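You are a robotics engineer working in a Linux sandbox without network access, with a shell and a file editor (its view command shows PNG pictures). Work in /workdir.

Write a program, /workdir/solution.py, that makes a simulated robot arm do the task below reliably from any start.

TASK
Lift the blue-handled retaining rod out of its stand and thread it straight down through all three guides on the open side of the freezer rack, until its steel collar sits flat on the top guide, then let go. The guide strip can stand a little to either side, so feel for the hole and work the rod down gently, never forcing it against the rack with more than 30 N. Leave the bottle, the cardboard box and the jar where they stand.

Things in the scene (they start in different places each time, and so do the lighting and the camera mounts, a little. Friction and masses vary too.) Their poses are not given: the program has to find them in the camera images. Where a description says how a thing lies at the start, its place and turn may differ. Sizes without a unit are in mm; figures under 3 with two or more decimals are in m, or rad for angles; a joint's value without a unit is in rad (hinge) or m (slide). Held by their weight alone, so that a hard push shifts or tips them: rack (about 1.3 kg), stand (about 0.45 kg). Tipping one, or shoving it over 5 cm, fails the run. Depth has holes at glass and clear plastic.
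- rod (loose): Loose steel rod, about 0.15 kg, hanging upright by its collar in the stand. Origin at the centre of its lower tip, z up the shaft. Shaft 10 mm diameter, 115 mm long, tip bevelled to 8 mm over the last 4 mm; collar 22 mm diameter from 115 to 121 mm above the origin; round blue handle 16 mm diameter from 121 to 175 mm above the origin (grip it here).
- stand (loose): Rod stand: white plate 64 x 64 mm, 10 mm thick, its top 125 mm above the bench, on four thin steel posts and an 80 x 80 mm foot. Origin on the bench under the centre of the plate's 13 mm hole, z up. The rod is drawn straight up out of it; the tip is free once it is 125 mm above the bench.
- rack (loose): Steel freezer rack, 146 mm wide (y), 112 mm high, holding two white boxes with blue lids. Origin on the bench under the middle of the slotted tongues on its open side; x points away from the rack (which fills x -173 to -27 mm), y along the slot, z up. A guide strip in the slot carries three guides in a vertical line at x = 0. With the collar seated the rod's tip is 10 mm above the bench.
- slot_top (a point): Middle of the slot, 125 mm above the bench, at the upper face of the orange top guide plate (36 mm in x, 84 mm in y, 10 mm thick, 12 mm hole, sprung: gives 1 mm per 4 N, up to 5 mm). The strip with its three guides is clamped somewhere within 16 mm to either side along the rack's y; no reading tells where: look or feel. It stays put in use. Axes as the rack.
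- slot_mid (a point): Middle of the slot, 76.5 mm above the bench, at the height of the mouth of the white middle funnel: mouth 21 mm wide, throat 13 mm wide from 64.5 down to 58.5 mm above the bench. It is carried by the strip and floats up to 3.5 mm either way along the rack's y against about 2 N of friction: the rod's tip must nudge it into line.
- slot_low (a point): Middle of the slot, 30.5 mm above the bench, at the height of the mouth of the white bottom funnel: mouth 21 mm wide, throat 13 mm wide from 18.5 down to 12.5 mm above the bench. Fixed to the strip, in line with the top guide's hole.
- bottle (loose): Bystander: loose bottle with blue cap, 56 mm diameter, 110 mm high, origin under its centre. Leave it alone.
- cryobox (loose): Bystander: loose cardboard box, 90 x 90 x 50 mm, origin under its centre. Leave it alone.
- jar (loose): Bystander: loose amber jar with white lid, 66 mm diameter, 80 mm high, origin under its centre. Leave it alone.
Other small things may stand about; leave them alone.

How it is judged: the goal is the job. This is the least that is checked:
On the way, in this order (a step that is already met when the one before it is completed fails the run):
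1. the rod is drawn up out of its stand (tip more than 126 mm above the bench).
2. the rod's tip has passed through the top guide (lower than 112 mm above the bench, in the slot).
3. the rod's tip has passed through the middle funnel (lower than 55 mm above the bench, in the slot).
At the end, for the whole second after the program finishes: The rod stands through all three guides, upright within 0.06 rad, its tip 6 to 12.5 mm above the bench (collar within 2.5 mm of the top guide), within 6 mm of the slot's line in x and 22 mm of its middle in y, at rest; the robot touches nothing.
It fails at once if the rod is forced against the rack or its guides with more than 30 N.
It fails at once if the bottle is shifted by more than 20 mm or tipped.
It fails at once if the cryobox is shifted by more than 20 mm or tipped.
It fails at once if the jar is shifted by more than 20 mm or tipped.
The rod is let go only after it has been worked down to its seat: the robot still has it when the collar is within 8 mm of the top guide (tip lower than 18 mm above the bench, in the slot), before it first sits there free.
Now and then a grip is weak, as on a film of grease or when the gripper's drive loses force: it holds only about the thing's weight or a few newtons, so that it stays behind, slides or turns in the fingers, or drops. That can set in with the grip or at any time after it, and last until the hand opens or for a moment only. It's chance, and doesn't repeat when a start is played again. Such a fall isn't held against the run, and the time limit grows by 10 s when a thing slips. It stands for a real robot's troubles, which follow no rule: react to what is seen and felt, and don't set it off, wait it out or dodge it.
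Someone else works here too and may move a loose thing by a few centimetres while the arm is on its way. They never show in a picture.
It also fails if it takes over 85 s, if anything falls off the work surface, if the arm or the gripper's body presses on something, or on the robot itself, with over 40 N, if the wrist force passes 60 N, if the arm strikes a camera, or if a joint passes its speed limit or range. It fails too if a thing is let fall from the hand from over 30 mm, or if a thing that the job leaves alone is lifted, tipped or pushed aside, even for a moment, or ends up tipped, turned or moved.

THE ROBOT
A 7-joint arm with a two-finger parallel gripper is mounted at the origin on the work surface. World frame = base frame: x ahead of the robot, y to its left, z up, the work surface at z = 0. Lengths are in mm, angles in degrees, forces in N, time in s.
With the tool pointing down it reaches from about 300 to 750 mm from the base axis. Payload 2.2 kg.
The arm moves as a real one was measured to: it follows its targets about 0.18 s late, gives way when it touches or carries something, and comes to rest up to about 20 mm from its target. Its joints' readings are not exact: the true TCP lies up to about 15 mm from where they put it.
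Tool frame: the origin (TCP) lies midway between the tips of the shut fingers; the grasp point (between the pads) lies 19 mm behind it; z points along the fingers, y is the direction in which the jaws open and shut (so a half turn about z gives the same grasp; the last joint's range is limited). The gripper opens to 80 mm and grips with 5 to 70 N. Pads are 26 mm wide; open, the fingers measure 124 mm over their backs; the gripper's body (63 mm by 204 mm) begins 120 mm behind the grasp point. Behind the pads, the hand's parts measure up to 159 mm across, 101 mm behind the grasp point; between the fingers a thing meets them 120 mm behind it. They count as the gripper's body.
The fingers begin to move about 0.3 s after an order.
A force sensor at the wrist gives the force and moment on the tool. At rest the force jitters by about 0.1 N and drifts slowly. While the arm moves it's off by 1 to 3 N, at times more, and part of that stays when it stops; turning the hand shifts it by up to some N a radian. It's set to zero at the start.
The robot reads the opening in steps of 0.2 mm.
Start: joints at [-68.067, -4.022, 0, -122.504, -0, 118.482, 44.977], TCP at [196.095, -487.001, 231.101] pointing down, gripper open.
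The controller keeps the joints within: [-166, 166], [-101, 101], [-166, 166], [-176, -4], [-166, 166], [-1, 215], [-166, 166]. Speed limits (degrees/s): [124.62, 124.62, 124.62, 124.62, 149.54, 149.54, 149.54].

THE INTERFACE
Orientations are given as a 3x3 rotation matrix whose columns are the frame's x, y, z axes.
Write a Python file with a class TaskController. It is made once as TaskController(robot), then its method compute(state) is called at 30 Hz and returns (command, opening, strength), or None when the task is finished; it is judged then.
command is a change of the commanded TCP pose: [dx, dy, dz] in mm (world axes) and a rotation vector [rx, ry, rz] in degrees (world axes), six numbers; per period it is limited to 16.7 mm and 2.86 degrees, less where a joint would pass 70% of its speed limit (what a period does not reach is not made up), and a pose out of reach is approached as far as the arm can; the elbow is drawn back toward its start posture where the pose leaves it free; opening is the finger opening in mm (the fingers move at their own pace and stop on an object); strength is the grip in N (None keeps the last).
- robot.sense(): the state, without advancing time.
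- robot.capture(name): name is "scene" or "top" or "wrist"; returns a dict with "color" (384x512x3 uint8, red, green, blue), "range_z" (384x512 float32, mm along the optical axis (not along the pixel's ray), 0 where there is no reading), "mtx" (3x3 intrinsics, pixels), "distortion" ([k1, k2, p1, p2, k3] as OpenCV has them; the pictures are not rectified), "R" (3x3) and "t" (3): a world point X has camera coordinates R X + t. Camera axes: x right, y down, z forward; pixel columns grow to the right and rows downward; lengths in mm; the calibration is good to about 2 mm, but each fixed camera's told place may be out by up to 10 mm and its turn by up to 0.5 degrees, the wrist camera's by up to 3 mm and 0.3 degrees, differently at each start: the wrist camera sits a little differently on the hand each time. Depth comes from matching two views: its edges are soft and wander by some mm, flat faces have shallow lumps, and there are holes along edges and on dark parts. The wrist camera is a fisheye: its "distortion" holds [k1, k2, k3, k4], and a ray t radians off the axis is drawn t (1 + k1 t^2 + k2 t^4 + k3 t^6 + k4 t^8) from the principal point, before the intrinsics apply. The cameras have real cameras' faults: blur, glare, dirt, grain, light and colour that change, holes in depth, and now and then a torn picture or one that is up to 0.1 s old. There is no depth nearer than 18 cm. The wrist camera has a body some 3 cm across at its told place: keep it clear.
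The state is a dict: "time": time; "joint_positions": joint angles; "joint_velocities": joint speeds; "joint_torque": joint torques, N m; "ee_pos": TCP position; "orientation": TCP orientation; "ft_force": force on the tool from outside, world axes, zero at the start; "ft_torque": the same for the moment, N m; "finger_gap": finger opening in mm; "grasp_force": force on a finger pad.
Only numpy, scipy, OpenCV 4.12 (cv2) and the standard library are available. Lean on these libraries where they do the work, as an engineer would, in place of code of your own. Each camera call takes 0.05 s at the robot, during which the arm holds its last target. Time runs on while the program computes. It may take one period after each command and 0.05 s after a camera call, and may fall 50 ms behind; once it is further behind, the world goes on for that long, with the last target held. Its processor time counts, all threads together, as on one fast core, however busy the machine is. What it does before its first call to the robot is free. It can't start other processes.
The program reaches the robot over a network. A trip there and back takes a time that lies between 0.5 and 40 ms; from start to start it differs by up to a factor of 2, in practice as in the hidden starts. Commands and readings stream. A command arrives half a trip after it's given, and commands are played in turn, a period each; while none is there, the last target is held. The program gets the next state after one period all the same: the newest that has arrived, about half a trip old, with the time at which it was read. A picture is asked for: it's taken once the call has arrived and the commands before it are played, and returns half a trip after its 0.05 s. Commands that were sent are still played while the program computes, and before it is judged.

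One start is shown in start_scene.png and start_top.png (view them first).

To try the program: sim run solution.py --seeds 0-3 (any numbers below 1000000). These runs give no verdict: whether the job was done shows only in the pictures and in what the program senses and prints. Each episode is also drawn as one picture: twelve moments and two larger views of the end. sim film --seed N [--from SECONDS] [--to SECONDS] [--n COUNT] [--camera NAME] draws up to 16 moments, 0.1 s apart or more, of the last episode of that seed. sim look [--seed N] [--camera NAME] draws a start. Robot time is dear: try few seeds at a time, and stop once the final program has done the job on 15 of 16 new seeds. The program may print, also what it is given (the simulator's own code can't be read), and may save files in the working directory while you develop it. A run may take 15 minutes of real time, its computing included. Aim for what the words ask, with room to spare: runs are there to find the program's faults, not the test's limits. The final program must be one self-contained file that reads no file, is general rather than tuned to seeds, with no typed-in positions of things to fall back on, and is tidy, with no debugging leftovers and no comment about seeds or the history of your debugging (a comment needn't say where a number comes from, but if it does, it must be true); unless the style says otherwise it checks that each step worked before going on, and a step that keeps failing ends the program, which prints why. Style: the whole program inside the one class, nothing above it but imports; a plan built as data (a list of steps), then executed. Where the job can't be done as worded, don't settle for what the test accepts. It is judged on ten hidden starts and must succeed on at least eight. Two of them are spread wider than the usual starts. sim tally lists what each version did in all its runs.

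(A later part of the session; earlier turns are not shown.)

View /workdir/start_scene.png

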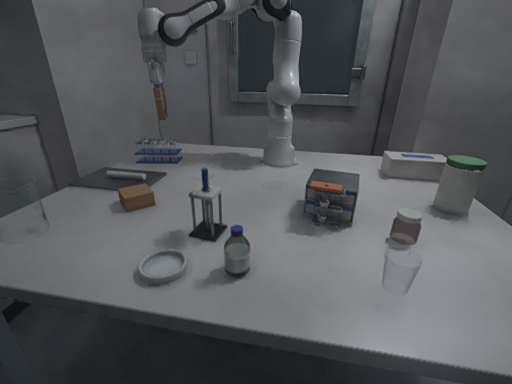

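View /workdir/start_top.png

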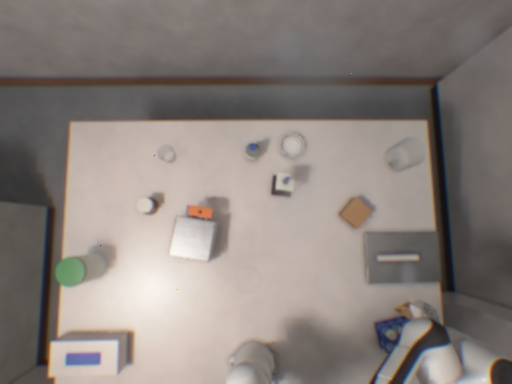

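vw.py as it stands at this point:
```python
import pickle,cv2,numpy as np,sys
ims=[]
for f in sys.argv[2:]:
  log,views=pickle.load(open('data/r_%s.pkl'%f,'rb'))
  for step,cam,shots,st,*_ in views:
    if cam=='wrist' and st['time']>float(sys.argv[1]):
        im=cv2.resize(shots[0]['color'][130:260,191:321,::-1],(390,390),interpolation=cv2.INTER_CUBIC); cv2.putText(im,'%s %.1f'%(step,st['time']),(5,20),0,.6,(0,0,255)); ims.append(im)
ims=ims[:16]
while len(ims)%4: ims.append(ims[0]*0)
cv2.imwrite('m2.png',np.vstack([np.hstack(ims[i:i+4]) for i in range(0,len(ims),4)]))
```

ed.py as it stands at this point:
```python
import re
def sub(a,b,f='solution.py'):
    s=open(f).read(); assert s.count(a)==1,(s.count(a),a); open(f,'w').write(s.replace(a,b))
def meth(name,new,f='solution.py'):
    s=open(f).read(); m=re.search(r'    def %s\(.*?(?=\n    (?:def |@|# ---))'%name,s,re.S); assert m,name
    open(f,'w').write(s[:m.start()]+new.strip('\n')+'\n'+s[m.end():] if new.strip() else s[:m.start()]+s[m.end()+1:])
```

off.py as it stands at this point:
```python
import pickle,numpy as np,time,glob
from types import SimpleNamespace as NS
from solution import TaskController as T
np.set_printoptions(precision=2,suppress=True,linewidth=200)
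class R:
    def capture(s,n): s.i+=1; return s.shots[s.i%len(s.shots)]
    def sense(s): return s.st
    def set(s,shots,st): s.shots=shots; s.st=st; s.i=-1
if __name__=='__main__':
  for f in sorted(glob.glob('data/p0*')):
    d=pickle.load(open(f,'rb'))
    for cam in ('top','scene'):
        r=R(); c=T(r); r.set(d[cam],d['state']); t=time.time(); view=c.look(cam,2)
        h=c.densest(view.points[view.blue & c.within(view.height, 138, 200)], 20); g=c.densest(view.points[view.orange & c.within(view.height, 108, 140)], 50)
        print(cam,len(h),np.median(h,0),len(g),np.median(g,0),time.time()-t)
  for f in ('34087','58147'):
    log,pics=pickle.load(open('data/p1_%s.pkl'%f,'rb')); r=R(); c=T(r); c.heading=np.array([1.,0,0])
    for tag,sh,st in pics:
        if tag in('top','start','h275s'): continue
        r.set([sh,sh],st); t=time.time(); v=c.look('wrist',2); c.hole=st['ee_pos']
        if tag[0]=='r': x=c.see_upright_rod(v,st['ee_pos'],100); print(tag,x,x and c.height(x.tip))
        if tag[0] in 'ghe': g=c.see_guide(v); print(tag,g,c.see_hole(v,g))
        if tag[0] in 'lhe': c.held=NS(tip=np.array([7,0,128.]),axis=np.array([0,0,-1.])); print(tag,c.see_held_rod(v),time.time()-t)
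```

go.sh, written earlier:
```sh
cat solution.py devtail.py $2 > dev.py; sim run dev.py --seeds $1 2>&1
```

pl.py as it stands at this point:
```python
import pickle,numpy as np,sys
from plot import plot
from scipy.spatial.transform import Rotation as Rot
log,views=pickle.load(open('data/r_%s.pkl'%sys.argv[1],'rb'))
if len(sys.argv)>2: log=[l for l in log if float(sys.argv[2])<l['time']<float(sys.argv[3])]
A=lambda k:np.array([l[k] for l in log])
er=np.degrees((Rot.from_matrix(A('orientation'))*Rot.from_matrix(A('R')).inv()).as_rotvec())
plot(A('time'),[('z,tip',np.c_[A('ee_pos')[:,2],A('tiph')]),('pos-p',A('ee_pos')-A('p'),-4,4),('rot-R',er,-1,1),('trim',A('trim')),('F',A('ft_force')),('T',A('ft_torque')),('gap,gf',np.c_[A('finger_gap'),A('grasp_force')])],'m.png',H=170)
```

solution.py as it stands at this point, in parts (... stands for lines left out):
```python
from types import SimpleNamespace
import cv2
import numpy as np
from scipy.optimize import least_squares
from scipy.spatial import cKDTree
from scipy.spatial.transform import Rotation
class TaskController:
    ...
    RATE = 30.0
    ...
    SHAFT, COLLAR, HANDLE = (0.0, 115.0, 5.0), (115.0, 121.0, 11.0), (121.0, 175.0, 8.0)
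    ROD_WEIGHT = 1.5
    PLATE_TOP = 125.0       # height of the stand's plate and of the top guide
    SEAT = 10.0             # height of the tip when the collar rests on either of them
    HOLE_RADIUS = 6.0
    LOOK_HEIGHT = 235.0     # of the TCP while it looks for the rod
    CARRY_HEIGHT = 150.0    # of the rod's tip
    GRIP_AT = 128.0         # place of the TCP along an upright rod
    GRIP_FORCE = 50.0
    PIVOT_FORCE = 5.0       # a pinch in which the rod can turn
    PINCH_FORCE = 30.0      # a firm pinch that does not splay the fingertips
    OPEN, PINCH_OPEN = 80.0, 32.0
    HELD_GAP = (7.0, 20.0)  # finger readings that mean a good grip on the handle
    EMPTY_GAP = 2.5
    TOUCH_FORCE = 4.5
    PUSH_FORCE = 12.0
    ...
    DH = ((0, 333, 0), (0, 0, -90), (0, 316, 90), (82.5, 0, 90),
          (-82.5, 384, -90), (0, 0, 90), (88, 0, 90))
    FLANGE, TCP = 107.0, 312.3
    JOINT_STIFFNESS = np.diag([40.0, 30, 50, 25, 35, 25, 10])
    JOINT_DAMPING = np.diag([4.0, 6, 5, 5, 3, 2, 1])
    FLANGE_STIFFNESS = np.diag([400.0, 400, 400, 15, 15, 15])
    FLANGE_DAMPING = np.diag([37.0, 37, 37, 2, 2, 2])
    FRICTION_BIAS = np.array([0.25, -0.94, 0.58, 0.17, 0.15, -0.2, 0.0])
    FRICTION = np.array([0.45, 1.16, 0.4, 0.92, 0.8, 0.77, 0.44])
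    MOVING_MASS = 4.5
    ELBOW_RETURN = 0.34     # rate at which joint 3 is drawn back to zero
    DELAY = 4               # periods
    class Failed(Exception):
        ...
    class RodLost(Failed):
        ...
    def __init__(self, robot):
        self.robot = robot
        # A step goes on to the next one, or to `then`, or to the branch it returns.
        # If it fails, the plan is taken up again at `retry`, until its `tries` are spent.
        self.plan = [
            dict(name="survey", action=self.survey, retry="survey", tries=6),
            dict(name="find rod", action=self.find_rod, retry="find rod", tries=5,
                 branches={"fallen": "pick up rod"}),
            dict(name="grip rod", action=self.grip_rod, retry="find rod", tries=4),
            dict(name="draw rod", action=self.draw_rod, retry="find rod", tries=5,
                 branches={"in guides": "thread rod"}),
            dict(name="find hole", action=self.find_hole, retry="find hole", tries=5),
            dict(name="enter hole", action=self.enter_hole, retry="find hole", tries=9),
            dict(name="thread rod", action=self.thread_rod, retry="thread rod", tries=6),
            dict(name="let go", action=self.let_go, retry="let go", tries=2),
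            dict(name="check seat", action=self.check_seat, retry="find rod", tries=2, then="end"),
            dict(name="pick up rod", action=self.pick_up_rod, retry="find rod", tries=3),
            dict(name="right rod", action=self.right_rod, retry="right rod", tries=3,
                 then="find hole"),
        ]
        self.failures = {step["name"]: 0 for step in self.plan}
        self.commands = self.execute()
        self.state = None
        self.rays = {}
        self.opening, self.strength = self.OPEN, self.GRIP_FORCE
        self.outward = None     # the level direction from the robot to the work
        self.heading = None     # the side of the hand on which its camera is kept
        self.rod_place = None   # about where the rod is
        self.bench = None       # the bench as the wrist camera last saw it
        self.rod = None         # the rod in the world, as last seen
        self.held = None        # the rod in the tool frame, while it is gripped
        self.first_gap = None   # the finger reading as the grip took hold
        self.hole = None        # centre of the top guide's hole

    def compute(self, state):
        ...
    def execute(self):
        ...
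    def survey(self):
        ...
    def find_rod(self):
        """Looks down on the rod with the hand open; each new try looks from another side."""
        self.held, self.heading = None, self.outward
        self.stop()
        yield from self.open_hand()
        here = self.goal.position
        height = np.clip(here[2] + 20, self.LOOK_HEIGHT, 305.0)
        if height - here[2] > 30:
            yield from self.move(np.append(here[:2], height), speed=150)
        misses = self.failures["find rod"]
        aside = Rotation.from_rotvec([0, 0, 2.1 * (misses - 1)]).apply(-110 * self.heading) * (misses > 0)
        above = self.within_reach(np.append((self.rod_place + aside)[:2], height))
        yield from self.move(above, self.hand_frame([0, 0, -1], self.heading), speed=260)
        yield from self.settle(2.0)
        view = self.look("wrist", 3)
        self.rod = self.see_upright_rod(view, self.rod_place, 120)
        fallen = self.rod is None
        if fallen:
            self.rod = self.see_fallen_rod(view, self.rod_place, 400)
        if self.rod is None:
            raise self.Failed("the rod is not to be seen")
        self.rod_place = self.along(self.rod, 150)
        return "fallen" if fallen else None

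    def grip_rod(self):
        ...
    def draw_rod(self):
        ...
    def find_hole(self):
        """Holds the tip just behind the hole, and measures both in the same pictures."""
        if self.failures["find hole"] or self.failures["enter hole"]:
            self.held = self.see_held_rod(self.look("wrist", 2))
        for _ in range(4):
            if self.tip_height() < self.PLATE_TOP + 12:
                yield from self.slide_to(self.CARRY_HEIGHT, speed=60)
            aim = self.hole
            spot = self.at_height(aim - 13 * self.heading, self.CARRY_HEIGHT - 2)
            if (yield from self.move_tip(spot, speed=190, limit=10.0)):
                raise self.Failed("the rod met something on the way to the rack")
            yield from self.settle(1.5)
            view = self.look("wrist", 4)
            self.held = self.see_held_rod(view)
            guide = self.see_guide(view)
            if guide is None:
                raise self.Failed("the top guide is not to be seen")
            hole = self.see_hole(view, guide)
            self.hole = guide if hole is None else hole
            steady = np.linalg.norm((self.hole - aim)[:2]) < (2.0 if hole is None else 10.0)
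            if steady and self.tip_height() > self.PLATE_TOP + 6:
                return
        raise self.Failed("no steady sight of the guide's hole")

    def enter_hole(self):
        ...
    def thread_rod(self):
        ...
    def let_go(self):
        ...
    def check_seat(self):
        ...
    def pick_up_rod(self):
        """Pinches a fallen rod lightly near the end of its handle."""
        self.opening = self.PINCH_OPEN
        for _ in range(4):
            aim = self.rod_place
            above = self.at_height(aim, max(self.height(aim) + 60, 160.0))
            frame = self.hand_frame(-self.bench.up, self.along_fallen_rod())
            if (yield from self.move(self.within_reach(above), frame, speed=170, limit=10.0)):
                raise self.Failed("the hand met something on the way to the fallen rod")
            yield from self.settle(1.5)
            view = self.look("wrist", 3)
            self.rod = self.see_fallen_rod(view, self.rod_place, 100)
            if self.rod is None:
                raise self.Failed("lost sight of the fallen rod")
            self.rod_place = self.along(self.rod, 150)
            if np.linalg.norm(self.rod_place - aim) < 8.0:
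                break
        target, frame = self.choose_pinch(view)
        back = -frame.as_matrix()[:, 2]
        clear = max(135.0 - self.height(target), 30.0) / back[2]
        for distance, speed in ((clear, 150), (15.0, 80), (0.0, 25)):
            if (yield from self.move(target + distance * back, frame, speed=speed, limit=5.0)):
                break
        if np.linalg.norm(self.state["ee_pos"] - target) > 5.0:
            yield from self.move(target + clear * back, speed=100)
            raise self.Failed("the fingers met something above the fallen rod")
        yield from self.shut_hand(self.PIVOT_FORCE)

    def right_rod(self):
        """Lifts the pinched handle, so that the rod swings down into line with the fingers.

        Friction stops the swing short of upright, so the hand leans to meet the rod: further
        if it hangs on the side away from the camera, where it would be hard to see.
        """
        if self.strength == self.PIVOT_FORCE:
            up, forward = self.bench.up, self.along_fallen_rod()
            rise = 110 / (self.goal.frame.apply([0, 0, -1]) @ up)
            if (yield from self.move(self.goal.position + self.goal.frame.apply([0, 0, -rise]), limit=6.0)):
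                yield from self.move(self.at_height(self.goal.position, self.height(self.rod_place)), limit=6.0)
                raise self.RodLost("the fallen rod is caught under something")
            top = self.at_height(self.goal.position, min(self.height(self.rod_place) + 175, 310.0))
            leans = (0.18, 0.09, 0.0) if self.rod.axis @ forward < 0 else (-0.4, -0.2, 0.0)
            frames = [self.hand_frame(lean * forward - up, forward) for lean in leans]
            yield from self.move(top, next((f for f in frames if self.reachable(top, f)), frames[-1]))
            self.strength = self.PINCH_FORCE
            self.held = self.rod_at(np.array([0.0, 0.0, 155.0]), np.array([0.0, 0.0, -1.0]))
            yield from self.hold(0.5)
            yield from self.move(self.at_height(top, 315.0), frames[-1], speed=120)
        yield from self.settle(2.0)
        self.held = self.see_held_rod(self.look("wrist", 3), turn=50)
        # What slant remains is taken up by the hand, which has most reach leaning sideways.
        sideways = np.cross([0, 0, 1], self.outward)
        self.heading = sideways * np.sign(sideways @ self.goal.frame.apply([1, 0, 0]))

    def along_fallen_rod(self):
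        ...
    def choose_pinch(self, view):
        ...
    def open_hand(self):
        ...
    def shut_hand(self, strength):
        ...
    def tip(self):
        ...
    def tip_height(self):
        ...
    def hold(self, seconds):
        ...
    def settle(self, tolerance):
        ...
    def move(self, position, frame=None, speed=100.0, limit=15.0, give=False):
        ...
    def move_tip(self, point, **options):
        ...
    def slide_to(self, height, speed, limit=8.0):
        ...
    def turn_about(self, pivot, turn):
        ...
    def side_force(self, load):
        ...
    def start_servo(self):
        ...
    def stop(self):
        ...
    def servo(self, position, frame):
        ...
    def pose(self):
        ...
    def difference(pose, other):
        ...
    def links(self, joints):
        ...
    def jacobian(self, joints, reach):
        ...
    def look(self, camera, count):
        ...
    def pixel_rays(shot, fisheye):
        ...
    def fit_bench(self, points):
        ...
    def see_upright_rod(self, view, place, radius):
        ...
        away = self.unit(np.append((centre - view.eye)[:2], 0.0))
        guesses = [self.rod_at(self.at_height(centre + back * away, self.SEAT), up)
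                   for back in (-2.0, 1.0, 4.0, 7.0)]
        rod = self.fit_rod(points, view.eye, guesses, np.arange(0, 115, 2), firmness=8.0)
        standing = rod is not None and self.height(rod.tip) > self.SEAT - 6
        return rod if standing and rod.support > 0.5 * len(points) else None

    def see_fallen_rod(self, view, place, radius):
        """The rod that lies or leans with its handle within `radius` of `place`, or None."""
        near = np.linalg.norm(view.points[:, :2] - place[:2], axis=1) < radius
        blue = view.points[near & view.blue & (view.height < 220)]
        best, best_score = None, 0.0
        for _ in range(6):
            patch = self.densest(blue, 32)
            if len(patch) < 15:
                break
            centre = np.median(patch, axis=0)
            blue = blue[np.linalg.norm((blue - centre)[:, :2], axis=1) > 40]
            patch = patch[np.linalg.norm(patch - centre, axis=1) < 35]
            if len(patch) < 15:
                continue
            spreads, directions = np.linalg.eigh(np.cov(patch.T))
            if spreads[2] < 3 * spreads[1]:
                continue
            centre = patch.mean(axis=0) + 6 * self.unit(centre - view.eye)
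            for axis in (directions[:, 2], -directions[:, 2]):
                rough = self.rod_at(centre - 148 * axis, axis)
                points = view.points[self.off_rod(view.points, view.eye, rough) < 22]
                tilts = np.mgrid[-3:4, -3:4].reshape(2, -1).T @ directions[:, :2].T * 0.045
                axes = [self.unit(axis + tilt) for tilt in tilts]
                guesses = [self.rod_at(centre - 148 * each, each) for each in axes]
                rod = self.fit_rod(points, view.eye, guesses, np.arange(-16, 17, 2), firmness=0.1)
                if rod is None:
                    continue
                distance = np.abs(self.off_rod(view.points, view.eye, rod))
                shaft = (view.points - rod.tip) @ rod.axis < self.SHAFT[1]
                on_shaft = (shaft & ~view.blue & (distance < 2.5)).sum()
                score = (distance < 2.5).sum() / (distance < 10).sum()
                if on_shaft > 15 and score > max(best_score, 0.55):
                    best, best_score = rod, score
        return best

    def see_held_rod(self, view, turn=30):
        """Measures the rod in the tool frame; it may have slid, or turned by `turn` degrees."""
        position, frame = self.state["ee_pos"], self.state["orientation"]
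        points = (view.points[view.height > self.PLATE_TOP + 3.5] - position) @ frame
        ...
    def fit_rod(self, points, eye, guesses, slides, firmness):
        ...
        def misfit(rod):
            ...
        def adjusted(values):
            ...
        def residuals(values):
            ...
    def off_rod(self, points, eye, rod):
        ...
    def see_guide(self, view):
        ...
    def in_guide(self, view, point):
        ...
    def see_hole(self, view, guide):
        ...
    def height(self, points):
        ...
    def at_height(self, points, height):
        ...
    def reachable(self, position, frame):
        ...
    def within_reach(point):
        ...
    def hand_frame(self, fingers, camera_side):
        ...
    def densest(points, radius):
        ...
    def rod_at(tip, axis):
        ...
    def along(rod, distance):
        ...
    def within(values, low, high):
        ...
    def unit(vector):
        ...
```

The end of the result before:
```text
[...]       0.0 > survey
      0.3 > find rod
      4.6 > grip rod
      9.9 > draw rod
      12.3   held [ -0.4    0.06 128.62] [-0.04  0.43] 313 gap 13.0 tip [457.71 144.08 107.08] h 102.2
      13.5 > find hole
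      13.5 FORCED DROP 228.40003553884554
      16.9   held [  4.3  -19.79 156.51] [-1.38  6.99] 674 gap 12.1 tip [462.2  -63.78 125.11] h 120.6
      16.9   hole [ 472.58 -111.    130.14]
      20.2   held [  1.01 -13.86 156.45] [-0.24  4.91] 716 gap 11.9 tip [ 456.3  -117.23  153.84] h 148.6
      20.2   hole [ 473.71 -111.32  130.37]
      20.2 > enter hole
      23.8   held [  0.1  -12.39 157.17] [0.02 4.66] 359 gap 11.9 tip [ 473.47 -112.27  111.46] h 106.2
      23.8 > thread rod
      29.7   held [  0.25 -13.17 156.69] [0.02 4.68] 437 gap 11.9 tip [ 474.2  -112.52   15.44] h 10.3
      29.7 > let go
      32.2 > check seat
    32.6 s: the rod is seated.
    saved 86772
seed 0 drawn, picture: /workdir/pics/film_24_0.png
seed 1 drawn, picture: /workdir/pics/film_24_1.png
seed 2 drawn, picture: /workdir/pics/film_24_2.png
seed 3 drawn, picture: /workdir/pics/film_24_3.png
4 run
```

```bash
cd /workdir; cat > vw2.py <<'E'
import pickle,cv2,numpy as np,sys
ims=[]
log,views=pickle.load(open('data/r_%s.pkl'%sys.argv[1],'rb'))
for step,cam,shots,st,*_ in views:
    if cam=='wrist' and float(sys.argv[2])<st['time']<float(sys.argv[3]):
        im=cv2.resize(shots[0]['color'][100:280,166:346,::-1],(540,540),interpolation=cv2.INTER_CUBIC); cv2.putText(im,'%s %.1f'%(step,st['time']),(5,20),0,.6,(0,0,255)); ims.append(im)
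ims=ims[:9]
while len(ims)%3: ims.append(ims[0]*0)
cv2.imwrite('m2.png',np.vstack([np.hstack(ims[i:i+3]) for i in range(0,len(ims),3)]))
E
python3 vw2.py 75445 15 33; python3 vw.py 0 x 2>/dev/null; sim tally | tail -2; python3 pl.py 80443 21 58
```

View /workdir/m2.png

View /workdir/pics/film_24_1.png

```text
version 5, dev.py: 4 runs, on seeds 0-3; peak wrist force 6 N, highest fall 111 mm, largest shift of a thing to be left alone 14 mm
The program as it stands hasn't run.
```

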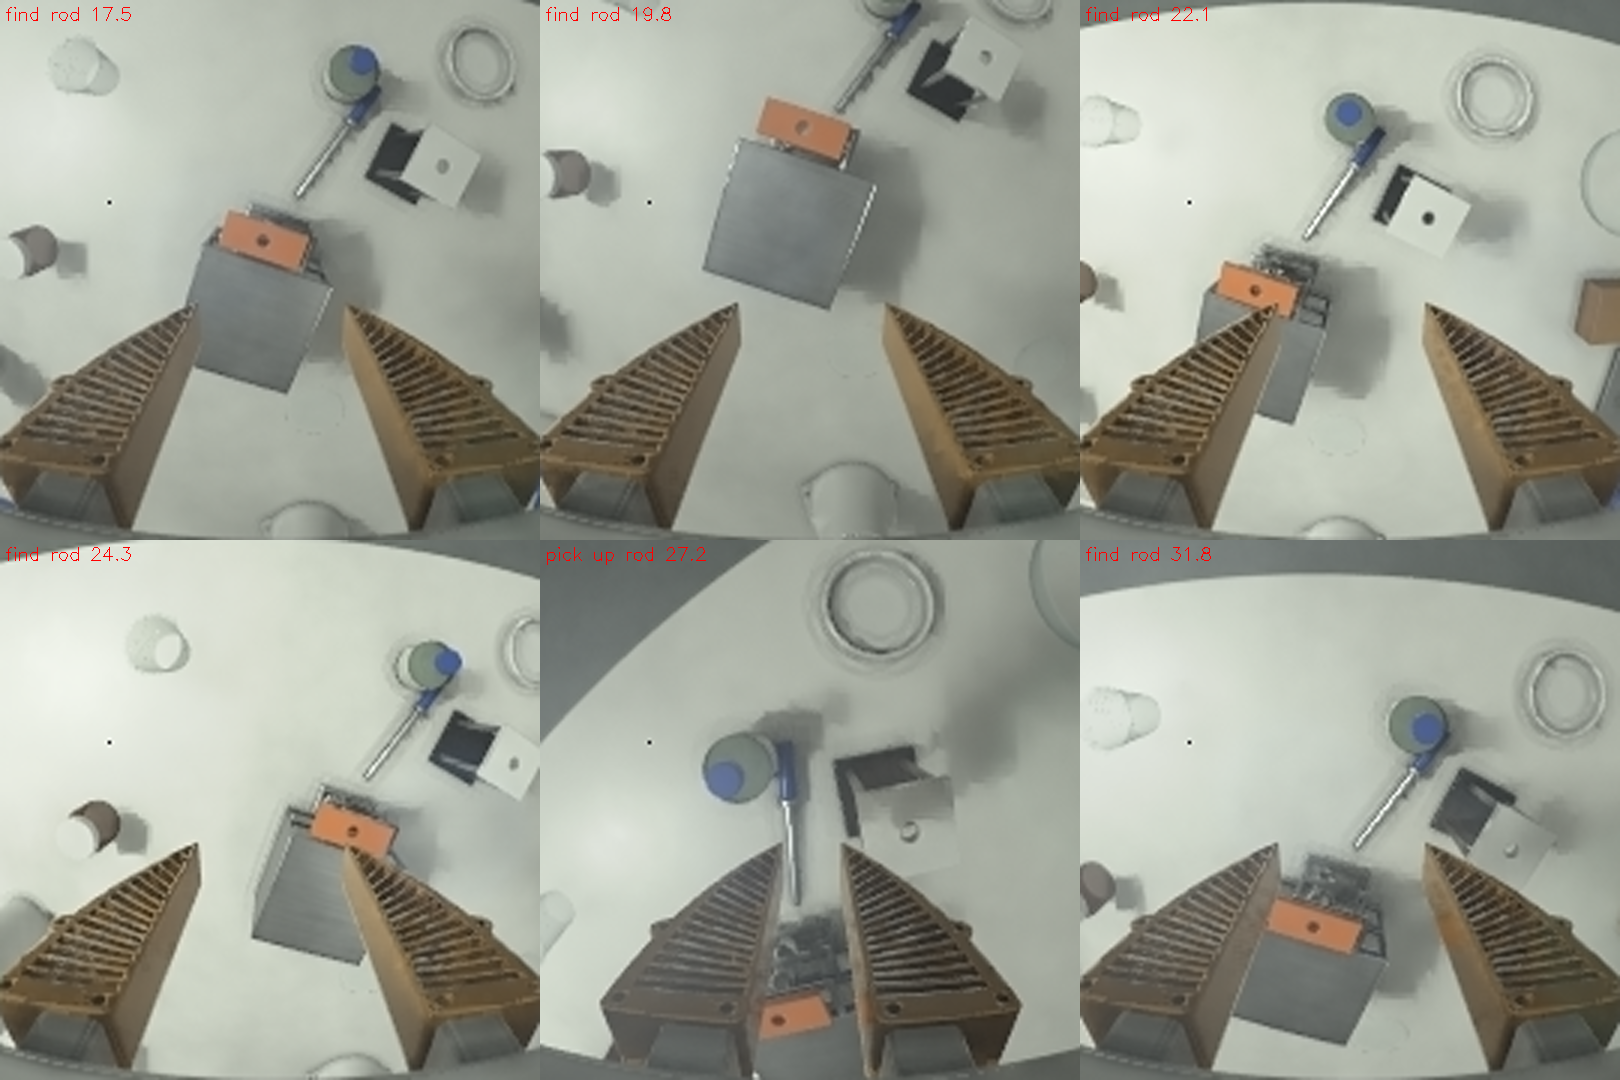

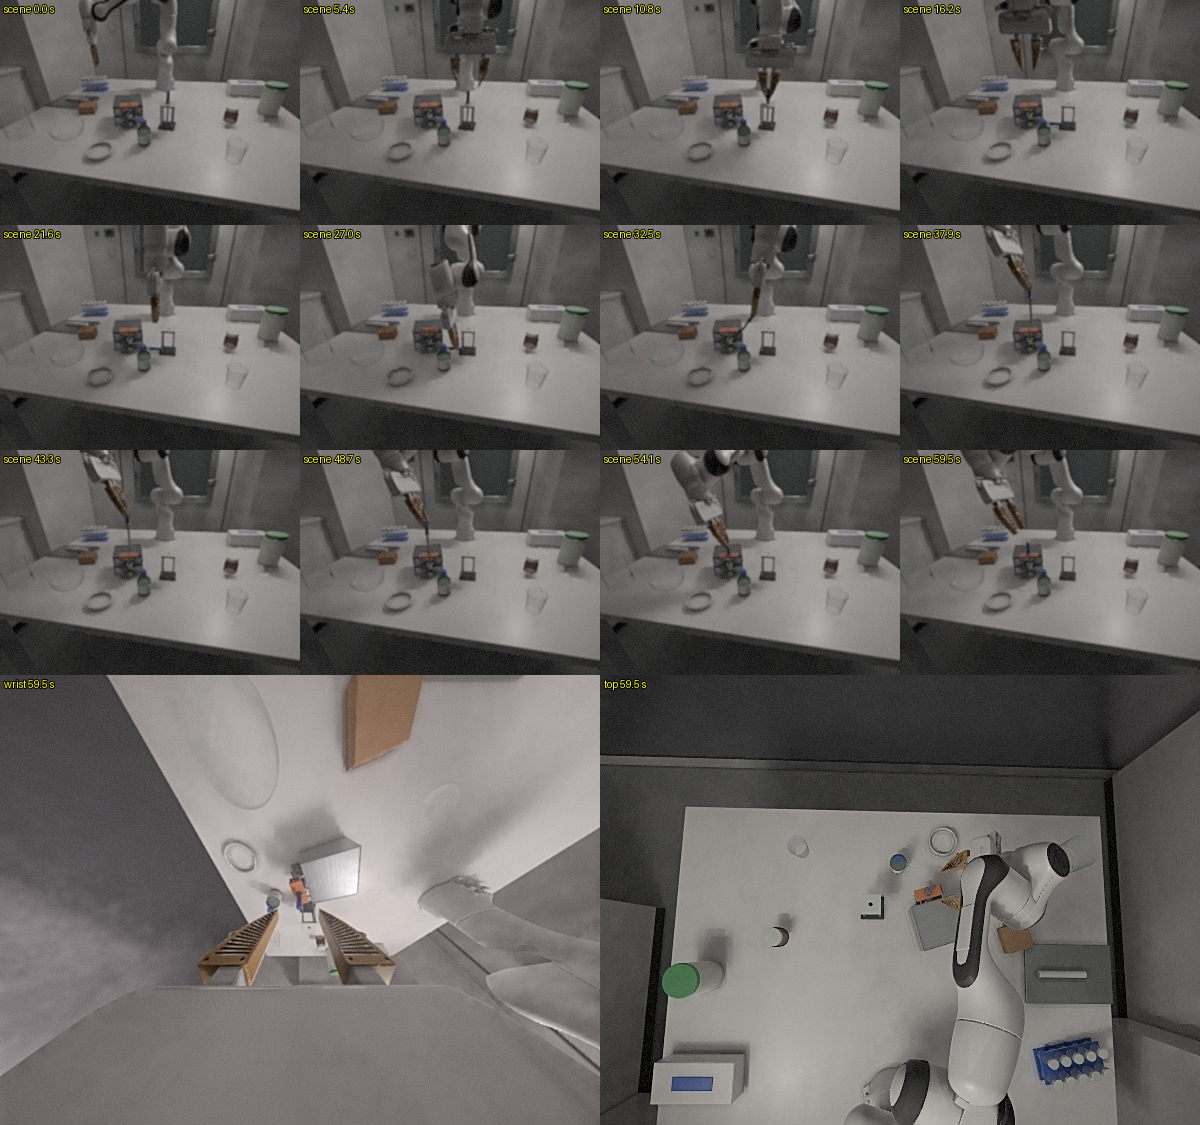

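```bash
cd /workdir; cat > e4.py <<'E'
from ed import *
meth('densest','''
    def densest(points, radius, dimensions=2):
        """Those of `points` within `radius` of their densest spot, by default seen from above."""
        if not len(points):
            return points
        places = points[:, :dimensions]
        tree = cKDTree(places)
        seeds = places[::len(places) // 200 + 1]
        centre = seeds[tree.query_ball_point(seeds, radius, return_length=True).argmax()]
        for _ in range(3):
            group = tree.query_ball_point(centre, radius)
            centre = places[group].mean(axis=0)
        return points[group]
''')
meth('see_fallen_rod','''
    def see_fallen_rod(self, view, place, radius):
        """The rod that lies or leans with its handle within `radius` of `place`, or None."""
        near = np.linalg.norm(view.points[:, :2] - place[:2], axis=1) < radius
        blue = view.points[near & view.blue & (view.height < 220)]
        best, best_share = None, 0.55
        for _ in range(6):
            patch = self.densest(blue, 32, dimensions=3)
            if len(patch) < 15:
                break
            blue = blue[np.linalg.norm(blue - patch.mean(axis=0), axis=1) > 36]
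            for rod in self.rods_through(view, patch):
                distance = np.abs(self.off_rod(view.points, view.eye, rod))
                steel = ~view.blue & ((view.points - rod.tip) @ rod.axis < self.SHAFT[1])
                share = (distance < 2.5).sum() / (distance < 10).sum()
                if (steel & (distance < 2.5)).sum() > 15 and share > best_share:
                    best, best_share = rod, share
        return best

    def rods_through(self, view, patch):
        """Yields the fits of a fallen rod, either way round, that have `patch` as their handle."""
        spreads, directions = np.linalg.eigh(np.cov(patch.T))
        if spreads[2] < 2.5 * spreads[1] or abs(directions[2, 2]) > 0.94:
            return
        centre = patch.mean(axis=0) + 6 * self.unit(patch[0] - view.eye)
        tilts = 0.06 * np.mgrid[-4:5, -4:5].reshape(2, -1).T @ directions[:, :2].T
        for axis in (directions[:, 2], -directions[:, 2]):
            rough = self.rod_at(centre - 148 * axis, axis)
            points = view.points[self.off_rod(view.points, view.eye, rough) < 25]
            guesses = [self.rod_at(centre - 148 * each, each) for each in map(self.unit, axis + tilts)]
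            rod = self.fit_rod(points, view.eye, guesses, np.arange(-16, 17, 2), firmness=0.1)
            if rod is not None:
                yield rod
''')
sub('''        if self.failures["find hole"] or self.failures["enter hole"]:
            self.held = self.see_held_rod(self.look("wrist", 2))
''','''        self.held = self.see_held_rod(self.look("wrist", 2))
''')
sub("(0.18, 0.09, 0.0) if self.rod.axis @ forward < 0 else (-0.4, -0.2, 0.0)","(0.4, 0.2, 0.0) if self.rod.axis @ forward < 0 else (-0.6, -0.3, 0.0)")
sub('''        self.opening = self.PINCH_OPEN
        for _''','''        for _''')
sub('''        back = -frame.as_matrix()[:, 2]
''','''        self.opening = self.PINCH_OPEN
        yield from self.hold(0.4)
        back = -frame.as_matrix()[:, 2]
''')
E
python3 e4.py
cat > off3.py <<'E'
from off import *
for f in ('75445','80443','34316'):
    log,views=pickle.load(open('data/r_%s.pkl'%f,'rb'))
    for step,cam,shots,st,held,hole in views:
        if cam=='wrist' and step in('find rod','pick up rod'):
            r=R(); c=T(r); r.set(shots,st); v=c.look(cam,len(shots)); t=time.time(); c.outward=np.array([1.,0,0])
            c.rod=c.see_fallen_rod(v,st['ee_pos'],400); print(f,step,round(st['time'],1),c.rod,round(time.time()-t,2))
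            if c.rod and step[0]=='p':
                try: a,b=c.choose_pinch(v); print('   ',a,b.as_matrix()[:,2])
                except c.Failed as e: print('   ',e)
E
OMP_NUM_THREADS=1 python3 off3.py
cat > f_guide.py <<'E'

Base2=TaskController
class TaskController(Base2):
    # a wrong hole estimate on the first two tries, then the rod is dropped while in the guides
    dropped=0
    def see_hole(s,*a):
        r=super().see_hole(*a)
        return r if r is None or s.failures['enter hole']>1 else r+np.array([[3.2,0,0],[0,-5,0]][s.failures['enter hole']])
    def compute(s,st):
        r=super().compute(st)
        if r and s.cur=='thread rod' and s.held is not None and s.dropped<25:
            s.dropped+=1; return r[0],(24. if s.dropped<14 else 0.),r[2]
        return r
E
sh go.sh 4-5 f_guide.py >o.txt; grep -vE "guide \[|printed" o.txt| cut -c1-150
sed -i 's/\[150,150,400,60,20\]\[.*0\]:/DIST:/' drop.py; echo 'DIST=22' >> drop.py; sh go.sh 6-8 drop.py >o2.txt; grep -vE "guide \[|rod \(arr|printed" o2.txt| cut -c1-150
```

```text
75445 find rod 4.2 None 0.0
75445 find rod 17.5 namespace(tip=array([645.08,  58.25,  12.55]), axis=array([ 0.83, -0.55,  0.08]), support=390) 0.06
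75445 find rod 19.8 namespace(tip=array([643.23,  58.54,  13.95]), axis=array([ 0.84, -0.54,  0.08]), support=407) 0.05
75445 find rod 22.1 namespace(tip=array([643.15,  57.62,  10.88]), axis=array([ 0.84, -0.54,  0.07]), support=388) 0.05
75445 find rod 24.3 namespace(tip=array([643.23,  61.1 ,  12.74]), axis=array([ 0.83, -0.55,  0.08]), support=291) 0.05
75445 pick up rod 27.2 namespace(tip=array([641.93,  62.38,   9.43]), axis=array([ 0.84, -0.54,  0.07]), support=674) 0.05
    there is no room for the fingers round the fallen rod
75445 find rod 31.8 namespace(tip=array([642.8 ,  61.34,  10.19]), axis=array([ 0.83, -0.55,  0.08]), support=406) 0.06
75445 pick up rod 33.7 namespace(tip=array([642.34,  62.26,   9.12]), axis=array([ 0.84, -0.54,  0.08]), support=666) 0.06
    there is no room for the fingers round the fallen rod
75445 find rod 38.3 namespace(tip=array([643.77,  60.96,  10.14]), axis=array([ 0.83, -0.55,  0.08]), support=394) 0.06
75445 pick up rod 40.2 namespace(tip=array([641.8 ,  62.65,   9.14]), axis=array([ 0.84, -0.54,  0.08]), support=668) 0.06
    there is no room for the fingers round the fallen rod
80443 find rod 4.4 None 0.0
80443 find rod 18.8 namespace(tip=array([ 615.79, -136.36,   24.13]), axis=array([-0.01,  1.  , -0.04]), support=206) 0.05
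80443 pick up rod 21.6 namespace(tip=array([ 625.55, -130.31,   23.92]), axis=array([-0.05,  1.  , -0.02]), support=670) 0.08
    [618.12  23.15  11.7 ] [ 0.01  0.19 -0.98]
80443 pick up rod 23.6 namespace(tip=array([ 625.05, -128.64,   24.04]), axis=array([-0.04,  1.  , -0.02]), support=547) 0.06
    [618.45  24.86  11.69] [ 0.01  0.19 -0.98]
34316 find rod 4.1 None 0.0
34316 find rod 18.4 namespace(tip=array([603.95, 158.2 ,  11.47]), axis=array([-0.01, -1.  ,  0.05]), support=347) 0.08
34316 pick up rod 21.4 namespace(tip=array([604.6 , 155.03,   9.63]), axis=array([ 0.  , -1.  ,  0.06]), support=775) 0.11
    [605.24  -0.1   11.35] [ 0.01 -0.38 -0.92]
seed 4: stopped at 55.40 s: the program stopped with an error, or used up its computing time (55.4 s, 0.82 s of it while the program computed)
  peaks (forces smoothed over 0.04 s; joint_speed as a share of its limit): {'wrist_N': 6.58, 'joint_speed': 0.27}
    Traceback (most recent call last):
      File "/workdir/dev.py", line 862, in compute
        r=super().compute(st)
      File "/workdir/dev.py", line 835, in compute
        pickle.dump((s.log,s.views),open('/workdir/data/r_%s.pkl'%s.id,'wb')); print('saved',s.id)
        ~~~~~~~~~~~^^^^^^^^^^^^^^^^^^^^^^^^^^^^^^^^^^^^^^^^^^^^^^^^^^^^^^^^^^
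    OSError: [Errno 27] File too large
      0.0 > survey
      0.2 > find rod
      4.2   rod (array([642.48, -43.72,  13.55]), 'h 10.1', 291, 'in tool', array([ 12.19,  12.76, 105.61]))
      4.2 > grip rod
      5.9   rod (array([642.76, -42.65,  13.47]), 'h 10.0', 401, 'in tool', array([ 0.34, -0.46, 65.47]))
      8.3   rod (array([642.56, -41.2 ,  13.2 ]), 'h 9.9', 307, 'in tool', array([-0.27, -1.46,  0.57]))
      9.6 > draw rod
      12.1   held [ -0.6    0.22 128.35] [ 0.15 -0.06] 304 gap 13.0 tip [640.4  -41.81 105.92] h 102.3
      13.3 > find hole
      13.5   held [ -1.04   0.31 128.33] [ 0.45 -0.09] 201 gap 13.0 tip [639.52 -41.49 153.5 ] h 149.9
      16.3   held [ -0.92  -0.77 128.08] [0.35 0.24] 432 gap 13.0 tip [574.12 226.15 147.69] h 144.2
      16.3   hole [587.37 229.68 128.68]
      16.3 > enter hole
    18.9 s, enter hole: the tip stopped at a height of 123 mm
      18.9 > find hole
      19.0   held [ -1.63   0.04 127.11] [0.49 0.07] 217 gap 13.0 tip [591.84 228.61 126.4 ] h 123.0
      22.2   held [ -0.64   0.25 128.43] [ 0.26 -0.01] 425 gap 13.0 tip [578.4  227.43 149.73] h 146.2
      22.2   hole [585.37 229.19 128.69]
      22.2 > enter hole
    24.6 s, enter hole: the tip stopped at a height of 122 mm
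      24.6 > find hole
      24.8   held [ -1.6    0.17 127.47] [ 0.49 -0.08] 220 gap 13.0 tip [586.43 224.15 126.06] h 122.7
      28.0   held [ -1.    -0.1  128.28] [0.47 0.27] 414 gap 13.0 tip [572.64 222.29 150.  ] h 146.5
      28.0   hole [585.   229.48 128.7 ]
      28.0 > enter hole
    30.5 s, enter hole: the tip stopped at a height of 123 mm
      30.5 > find hole
      30.7   held [ -1.76   0.3  127.55] [ 0.56 -0.15] 211 gap 13.0 tip [586.14 226.78 125.93] h 122.5
      33.8   held [ -0.73   0.16 128.27] [0.33 0.12] 413 gap 13.0 tip [572.71 227.41 150.11] h 146.6
      33.8   hole [586.46 229.45 128.75]
      33.8 > enter hole
      37.3   held [ -0.5    0.1  128.34] [0.25 0.23] 207 gap 13.0 tip [588.26 231.28 110.44] h 106.9
      37.3 > thread rod
    38.4 s, thread rod: the rod has left the fingers
      38.4 > find rod
      41.8   rod (array([590.39, 229.21,  12.82]), 'h 9.5', 307, 'in tool', array([-1.77,  1.97, 98.82]))
      41.8 > grip rod
      43.2   rod (array([590.17, 229.94,  12.94]), 'h 9.5', 391, 'in tool', array([ 0.06, -0.77, 64.75]))
      45.2   rod (array([589.67, 231.05,  12.6 ]), 'h 9.3', 302, 'in tool', array([ 0.11, -1.18,  0.65]))
      46.5 > draw rod
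      47.5 > thread rod
      52.5   held [ -0.1   -0.02 128.64] [0.05 0.07] 167 gap 13.0 tip [588.98 229.26  13.  ] h 9.7
      52.5 > let go
      55.0 > check seat
      55.4   rod (array([590.79, 229.22,  12.72]), 'h 9.3', 351, 'in tool', array([-0.02,  1.02, 79.62]))
    55.4 s: the rod is seated.
seed 5: stopped at 61.01 s: the program stopped with an error, or used up its computing time (61.01 s, 0.6 s of it while the program computed)
  peaks (forces smoothed over 0.04 s; joint_speed as a share of its limit): {'wrist_N': 5.72, 'joint_speed': 0.24}
    Traceback (most recent call last):
      File "/workdir/dev.py", line 862, in compute
        r=super().compute(st)
      File "/workdir/dev.py", line 835, in compute
        pickle.dump((s.log,s.views),open('/workdir/data/r_%s.pkl'%s.id,'wb')); print('saved',s.id)
        ~~~~~~~~~~~^^^^^^^^^^^^^^^^^^^^^^^^^^^^^^^^^^^^^^^^^^^^^^^^^^^^^^^^^^
    OSError: [Errno 27] File too large
      0.0 > survey
      0.3 > find rod
      4.5   rod (array([513.04, 149.76,  14.51]), 'h 9.6', 285, 'in tool', array([ 10.24,   4.22, 103.89]))
      4.5 > grip rod
      6.5   rod (array([512.94, 150.73,  14.1 ]), 'h 9.3', 401, 'in tool', array([ 0.63, -0.7 , 65.3 ]))
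      8.9   rod (array([512.1 , 152.32,  14.12]), 'h 9.7', 309, 'in tool', array([-0.78, -1.3 , -0.12]))
      10.4   rod (array([512.32, 152.42,  14.14]), 'h 9.7', 278, 'in tool', array([ 0.53, -0.31, -0.19]))
      11.7 > draw rod
      14.1   held [  0.12   1.81 128.08] [ 0.18 -0.17] 280 gap 13.0 tip [510.61 150.83 106.56] h 101.5
      15.4 > find hole
      15.6   held [ -0.59   1.42 127.66] [ 0.22 -0.17] 184 gap 13.0 tip [508.82 151.13 154.53] h 149.3
      18.7   held [ -0.11   1.28 127.4 ] [ 0.15 -0.03] 393 gap 13.0 tip [ 469.87 -171.55  153.71] h 148.8
      18.7   hole [ 482.35 -178.78  130.15]
      18.7 > enter hole
    21.4 s, enter hole: the tip stopped at a height of 122 mm
      21.4 > find hole
      21.5   held [ -1.16   0.56 127.08] [0.63 0.27] 206 gap 13.0 tip [ 486.84 -178.42  126.93] h 122.0
      24.7   held [ -0.41   0.83 128.46] [0.38 0.07] 418 gap 13.0 tip [ 473.61 -178.13  151.49] h 146.4
      24.7   hole [ 482.36 -179.01  130.26]
      24.7 > enter hole
    27.4 s, enter hole: the tip stopped at a height of 121 mm
      27.4 > find hole
      27.6   held [ -1.44   0.79 126.89] [0.61 0.27] 205 gap 13.0 tip [ 484.02 -184.48  127.21] h 122.2
      30.7   held [ -0.41   0.56 128.7 ] [0.39 0.32] 411 gap 13.0 tip [ 470.56 -183.19  151.16] h 146.0
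      30.7   hole [ 481.82 -178.87  130.21]
      30.7 > enter hole
    33.3 s, enter hole: the tip stopped at a height of 121 mm
      33.3 > find hole
      33.5   held [ -0.67   0.72 127.27] [0.36 0.13] 212 gap 13.0 tip [ 483.99 -182.23  126.77] h 121.7
      36.7   held [ -0.36   0.62 128.63] [0.39 0.27] 396 gap 13.0 tip [ 469.12 -178.17  151.53] h 146.4
      36.7   hole [ 481.47 -178.91  130.24]
      36.7 > enter hole
      40.5   held [  0.04   0.85 128.27] [0.23 0.05] 203 gap 13.0 tip [ 483.06 -178.06  113.16] h 108.1
      40.5 > thread rod
    41.6 s, thread rod: the rod has left the fingers
      41.6 > find rod
      45.0   rod (array([ 483.13, -180.72,   13.64]), 'h 8.9', 305, 'in tool', array([-2.6 ,  0.72, 98.56]))
      45.0 > grip rod
      46.5   rod (array([ 483.49, -180.12,   13.61]), 'h 8.9', 384, 'in tool', array([ 0.42, -0.33, 65.13]))
      48.9   rod (array([ 483.68, -178.12,   13.26]), 'h 8.9', 279, 'in tool', array([-0.02, -1.6 ,  0.3 ]))
      50.7   rod (array([ 483.63, -178.07,   13.2 ]), 'h 8.9', 287, 'in tool', array([ 0.29, -0.39, -0.09]))
      51.9 > draw rod
      52.9 > thread rod
      58.1   held [  0.46   0.67 127.49] [-0.07  0.1 ] 156 gap 13.0 tip [ 483.74 -178.76   13.61] h 9.3
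      58.1 > let go
      60.6 > check seat
      61.0   rod (array([ 484.17, -180.13,   13.54]), 'h 8.6', 343, 'in tool', array([-1.02,  3.29, 77.97]))
    61.0 s: the rod is seated.
seed 4 drawn, picture: /workdir/pics/film_26_4.png
seed 5 drawn, picture: /workdir/pics/film_26_5.png
2 run
seed 6: ran (35.18 s, 0.51 s of it while the program computed)
  peaks (forces smoothed over 0.04 s; joint_speed as a share of its limit): {'wrist_N': 4.58, 'joint_speed': 0.23}
      0.0 > survey
      0.3 > find rod
      3.8 > grip rod
      9.7 > draw rod
      12.2   held [  0.22  -0.03 128.49] [-0.    0.48] 308 gap 13.0 tip [ 600.55 -147.22  110.52] h 102.0
      13.5 > find hole
      13.6   held [  0.18   0.78 128.22] [-0.2   0.04] 212 gap 13.0 tip [ 599.55 -147.3   158.74] h 150.1
      15.5 FORCED DROP 20.268335687679276
      17.8   held [  2.86   1.46 151.89] [-0.84 -0.16] 543 gap 12.3 tip [580.81 119.25 130.75] h 122.5
      17.8   hole [589.74 120.91 133.43]
      21.1   held [  2.57   1.6  151.91] [-0.72 -0.16] 543 gap 12.3 tip [575.91 120.91 155.93] h 147.5
      21.1   hole [591.18 121.15 133.68]
      21.1 > enter hole
      24.7   held [  2.83   1.81 151.87] [-0.91 -0.29] 265 gap 12.3 tip [592.   120.78 115.4 ] h 106.9
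      24.7 > thread rod
      30.8   held [  2.96   1.85 151.33] [-0.86 -0.29] 307 gap 12.3 tip [592.47 121.78  17.45] h 9.4
      30.8 > let go
      33.3 > check seat
    33.8 s: the rod is seated.
    saved 85507
seed 7: stopped at 48.97 s: the program stopped with an error, or used up its computing time (48.97 s, 0.72 s of it while the program computed)
  peaks (forces smoothed over 0.04 s; joint_speed as a share of its limit): {'wrist_N': 16.9, 'joint_speed': 0.2}
    Traceback (most recent call last):
      File "/workdir/dev.py", line 858, in compute
        r=super().compute(st)
      File "/workdir/dev.py", line 835, in compute
        pickle.dump((s.log,s.views),open('/workdir/data/r_%s.pkl'%s.id,'wb')); print('saved',s.id)
        ~~~~~~~~~~~^^^^^^^^^^^^^^^^^^^^^^^^^^^^^^^^^^^^^^^^^^^^^^^^^^^^^^^^^^
    OSError: [Errno 27] File too large
      0.0 > survey
      0.3 > find rod
      4.2 > grip rod
      10.1 > draw rod
      12.5   held [ -0.24  -0.05 127.92] [-0.    0.01] 305 gap 13.0 tip [548.85  40.43 108.85] h 101.8
      13.8 > find hole
      13.9   held [ -0.94  -0.87 127.6 ] [0.03 0.41] 218 gap 13.0 tip [547.46  41.53 156.63] h 149.4
      15.6 FORCED DROP 20.674447654589425
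      17.9   held [  1.63   0.25 104.25] [-0.01 -0.27] 540 gap 11.7 tip [ 610.93 -176.25  183.7 ] h 176.1
      17.9   hole [ 614.44 -177.89  132.7 ]
      17.9 > enter hole
    18.5 s, enter hole: the tip met something above the guide
      18.5 > find hole
      18.7   held [ 5.52  0.47 94.34] [-2.56 -0.56] 244 gap 11.7 tip [ 620.27 -178.64  184.7 ] h 177.3
    19.9 s, find hole: the rod met something on the way to the rack
      19.9 > find hole
      20.1   held [13.36  0.41 99.23] [-6.86 -0.57] 332 gap 11.7 tip [ 609.26 -176.84  134.79] h 127.0
      23.3   held [ 19.24   0.93 102.35] [-8.87 -0.56] 714 gap 11.7 tip [ 607.52 -177.19  151.99] h 144.6
      23.3   hole [ 610.22 -176.92  132.39]
      23.3 > enter hole
      26.7   held [19.78  1.42 95.92] [-9.85 -0.91] 311 gap 11.7 tip [ 612.16 -178.01  120.47] h 113.3
      26.7 > thread rod
      29.8   held [18.86  1.33 95.93] [-9.81 -0.9 ] 389 gap 11.7 tip [ 614.91 -178.15   73.99] h 67.1
    29.8 s, thread rod: the tip stopped at a height of 67 mm
      29.8 > thread rod
      33.6   held [ 17.12   0.73 102.2 ] [-9.8  -0.89] 307 gap 11.7 tip [ 617.94 -179.09   68.  ] h 61.0
    33.6 s, thread rod: the tip stopped at a height of 61 mm
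      33.6 > thread rod
      37.4   held [ 16.09   0.27 102.16] [-9.77 -0.89] 284 gap 11.7 tip [ 622.49 -179.28   68.1 ] h 61.0
    37.4 s, thread rod: the tip stopped at a height of 61 mm
      37.4 > thread rod
      41.3   held [ 15.16   0.38 102.48] [-9.74 -0.89] 266 gap 11.7 tip [ 627.88 -180.49   66.37] h 59.3
    41.3 s, thread rod: the tip stopped at a height of 59 mm
      41.3 > thread rod
      45.1   held [ 14.65   0.09 102.31] [-9.7 -0.9] 244 gap 11.7 tip [ 633.13 -182.49   65.69] h 58.5
    45.1 s, thread rod: the tip stopped at a height of 58 mm
      45.1 > thread rod
      49.0   held [ 13.47  -0.39 102.05] [-9.66 -0.92] 221 gap 11.7 tip [ 639.23 -182.68   64.18] h 57.0
    49.0 s, thread rod: the tip stopped at a height of 57 mm
    Giving up: 'thread rod' keeps failing (the tip stopped at a height of 57 mm).
seed 8: stopped at 50.53 s: the program stopped with an error, or used up its computing time (50.53 s, 0.92 s of it while the program computed)
  peaks (forces smoothed over 0.04 s; joint_speed as a share of its limit): {'wrist_N': 14.23, 'joint_speed': 0.17}
    Traceback (most recent call last):
      File "/workdir/dev.py", line 858, in compute
        r=super().compute(st)
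      File "/workdir/dev.py", line 835, in compute
        pickle.dump((s.log,s.views),open('/workdir/data/r_%s.pkl'%s.id,'wb')); print('saved',s.id)
        ~~~~~~~~~~~^^^^^^^^^^^^^^^^^^^^^^^^^^^^^^^^^^^^^^^^^^^^^^^^^^^^^^^^^^
    OSError: [Errno 27] File too large
      0.0 > survey
      0.3 > find rod
      3.6 > grip rod
      9.5 > draw rod
      11.9   held [  0.21  -0.38 128.11] [ 0.03 -0.11] 296 gap 13.0 tip [ 543.48 -186.99  108.19] h 102.1
    14.0 s, draw rod: weak grip (1 mm of slip, 21 N on the pads)
      14.0 > find rod
      18.8 > grip rod
      25.9 > draw rod
      28.4   held [ -0.27   0.26 127.54] [ 0.08 -0.41] 286 gap 11.2 tip [ 542.58 -186.94  108.39] h 102.3
      29.7 > find hole
      29.9   held [ -1.04  -0.74 127.08] [ 0.24 -0.09] 202 gap 11.2 tip [ 541.41 -185.11  156.02] h 149.9
      32.0 FORCED DROP 20.289321332517574
      34.4   held [  6.25  -5.19 122.42] [-2.14  1.64] 248 gap 10.1 tip [544.6  146.96 154.19] h 148.3
      34.4   hole [549.4  145.35 130.98]
      34.4 > enter hole
    35.1 s, enter hole: the tip met something above the guide
      35.1 > find hole
      35.3   held [ -6.99   0.16 146.59] [ 2.5  -0.77] 163 gap 10.1 tip [543.25 142.33 125.17] h 119.7
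      37.9   held [ -0.17   0.64 148.15] [ 0.34 -0.44] 505 gap 10.1 tip [543.23 145.47 151.76] h 145.5
      37.9   hole [548.64 144.47 131.33]
      37.9 > enter hole
      41.4   held [  0.42   0.99 147.79] [ 0.25 -0.59] 244 gap 10.1 tip [549.64 144.03 113.23] h 107.2
      41.4 > thread rod
      47.6   held [  0.13   0.74 147.34] [ 0.26 -0.6 ] 268 gap 10.1 tip [550.53 145.04  15.23] h 9.4
      47.6 > let go
      50.1 > check seat
    50.5 s: the rod is seated.
seed 6 drawn, picture: /workdir/pics/film_29_6.png
seed 7 drawn, picture: /workdir/pics/film_29_7.png
seed 8 drawn, picture: /workdir/pics/film_29_8.png
3 run
```

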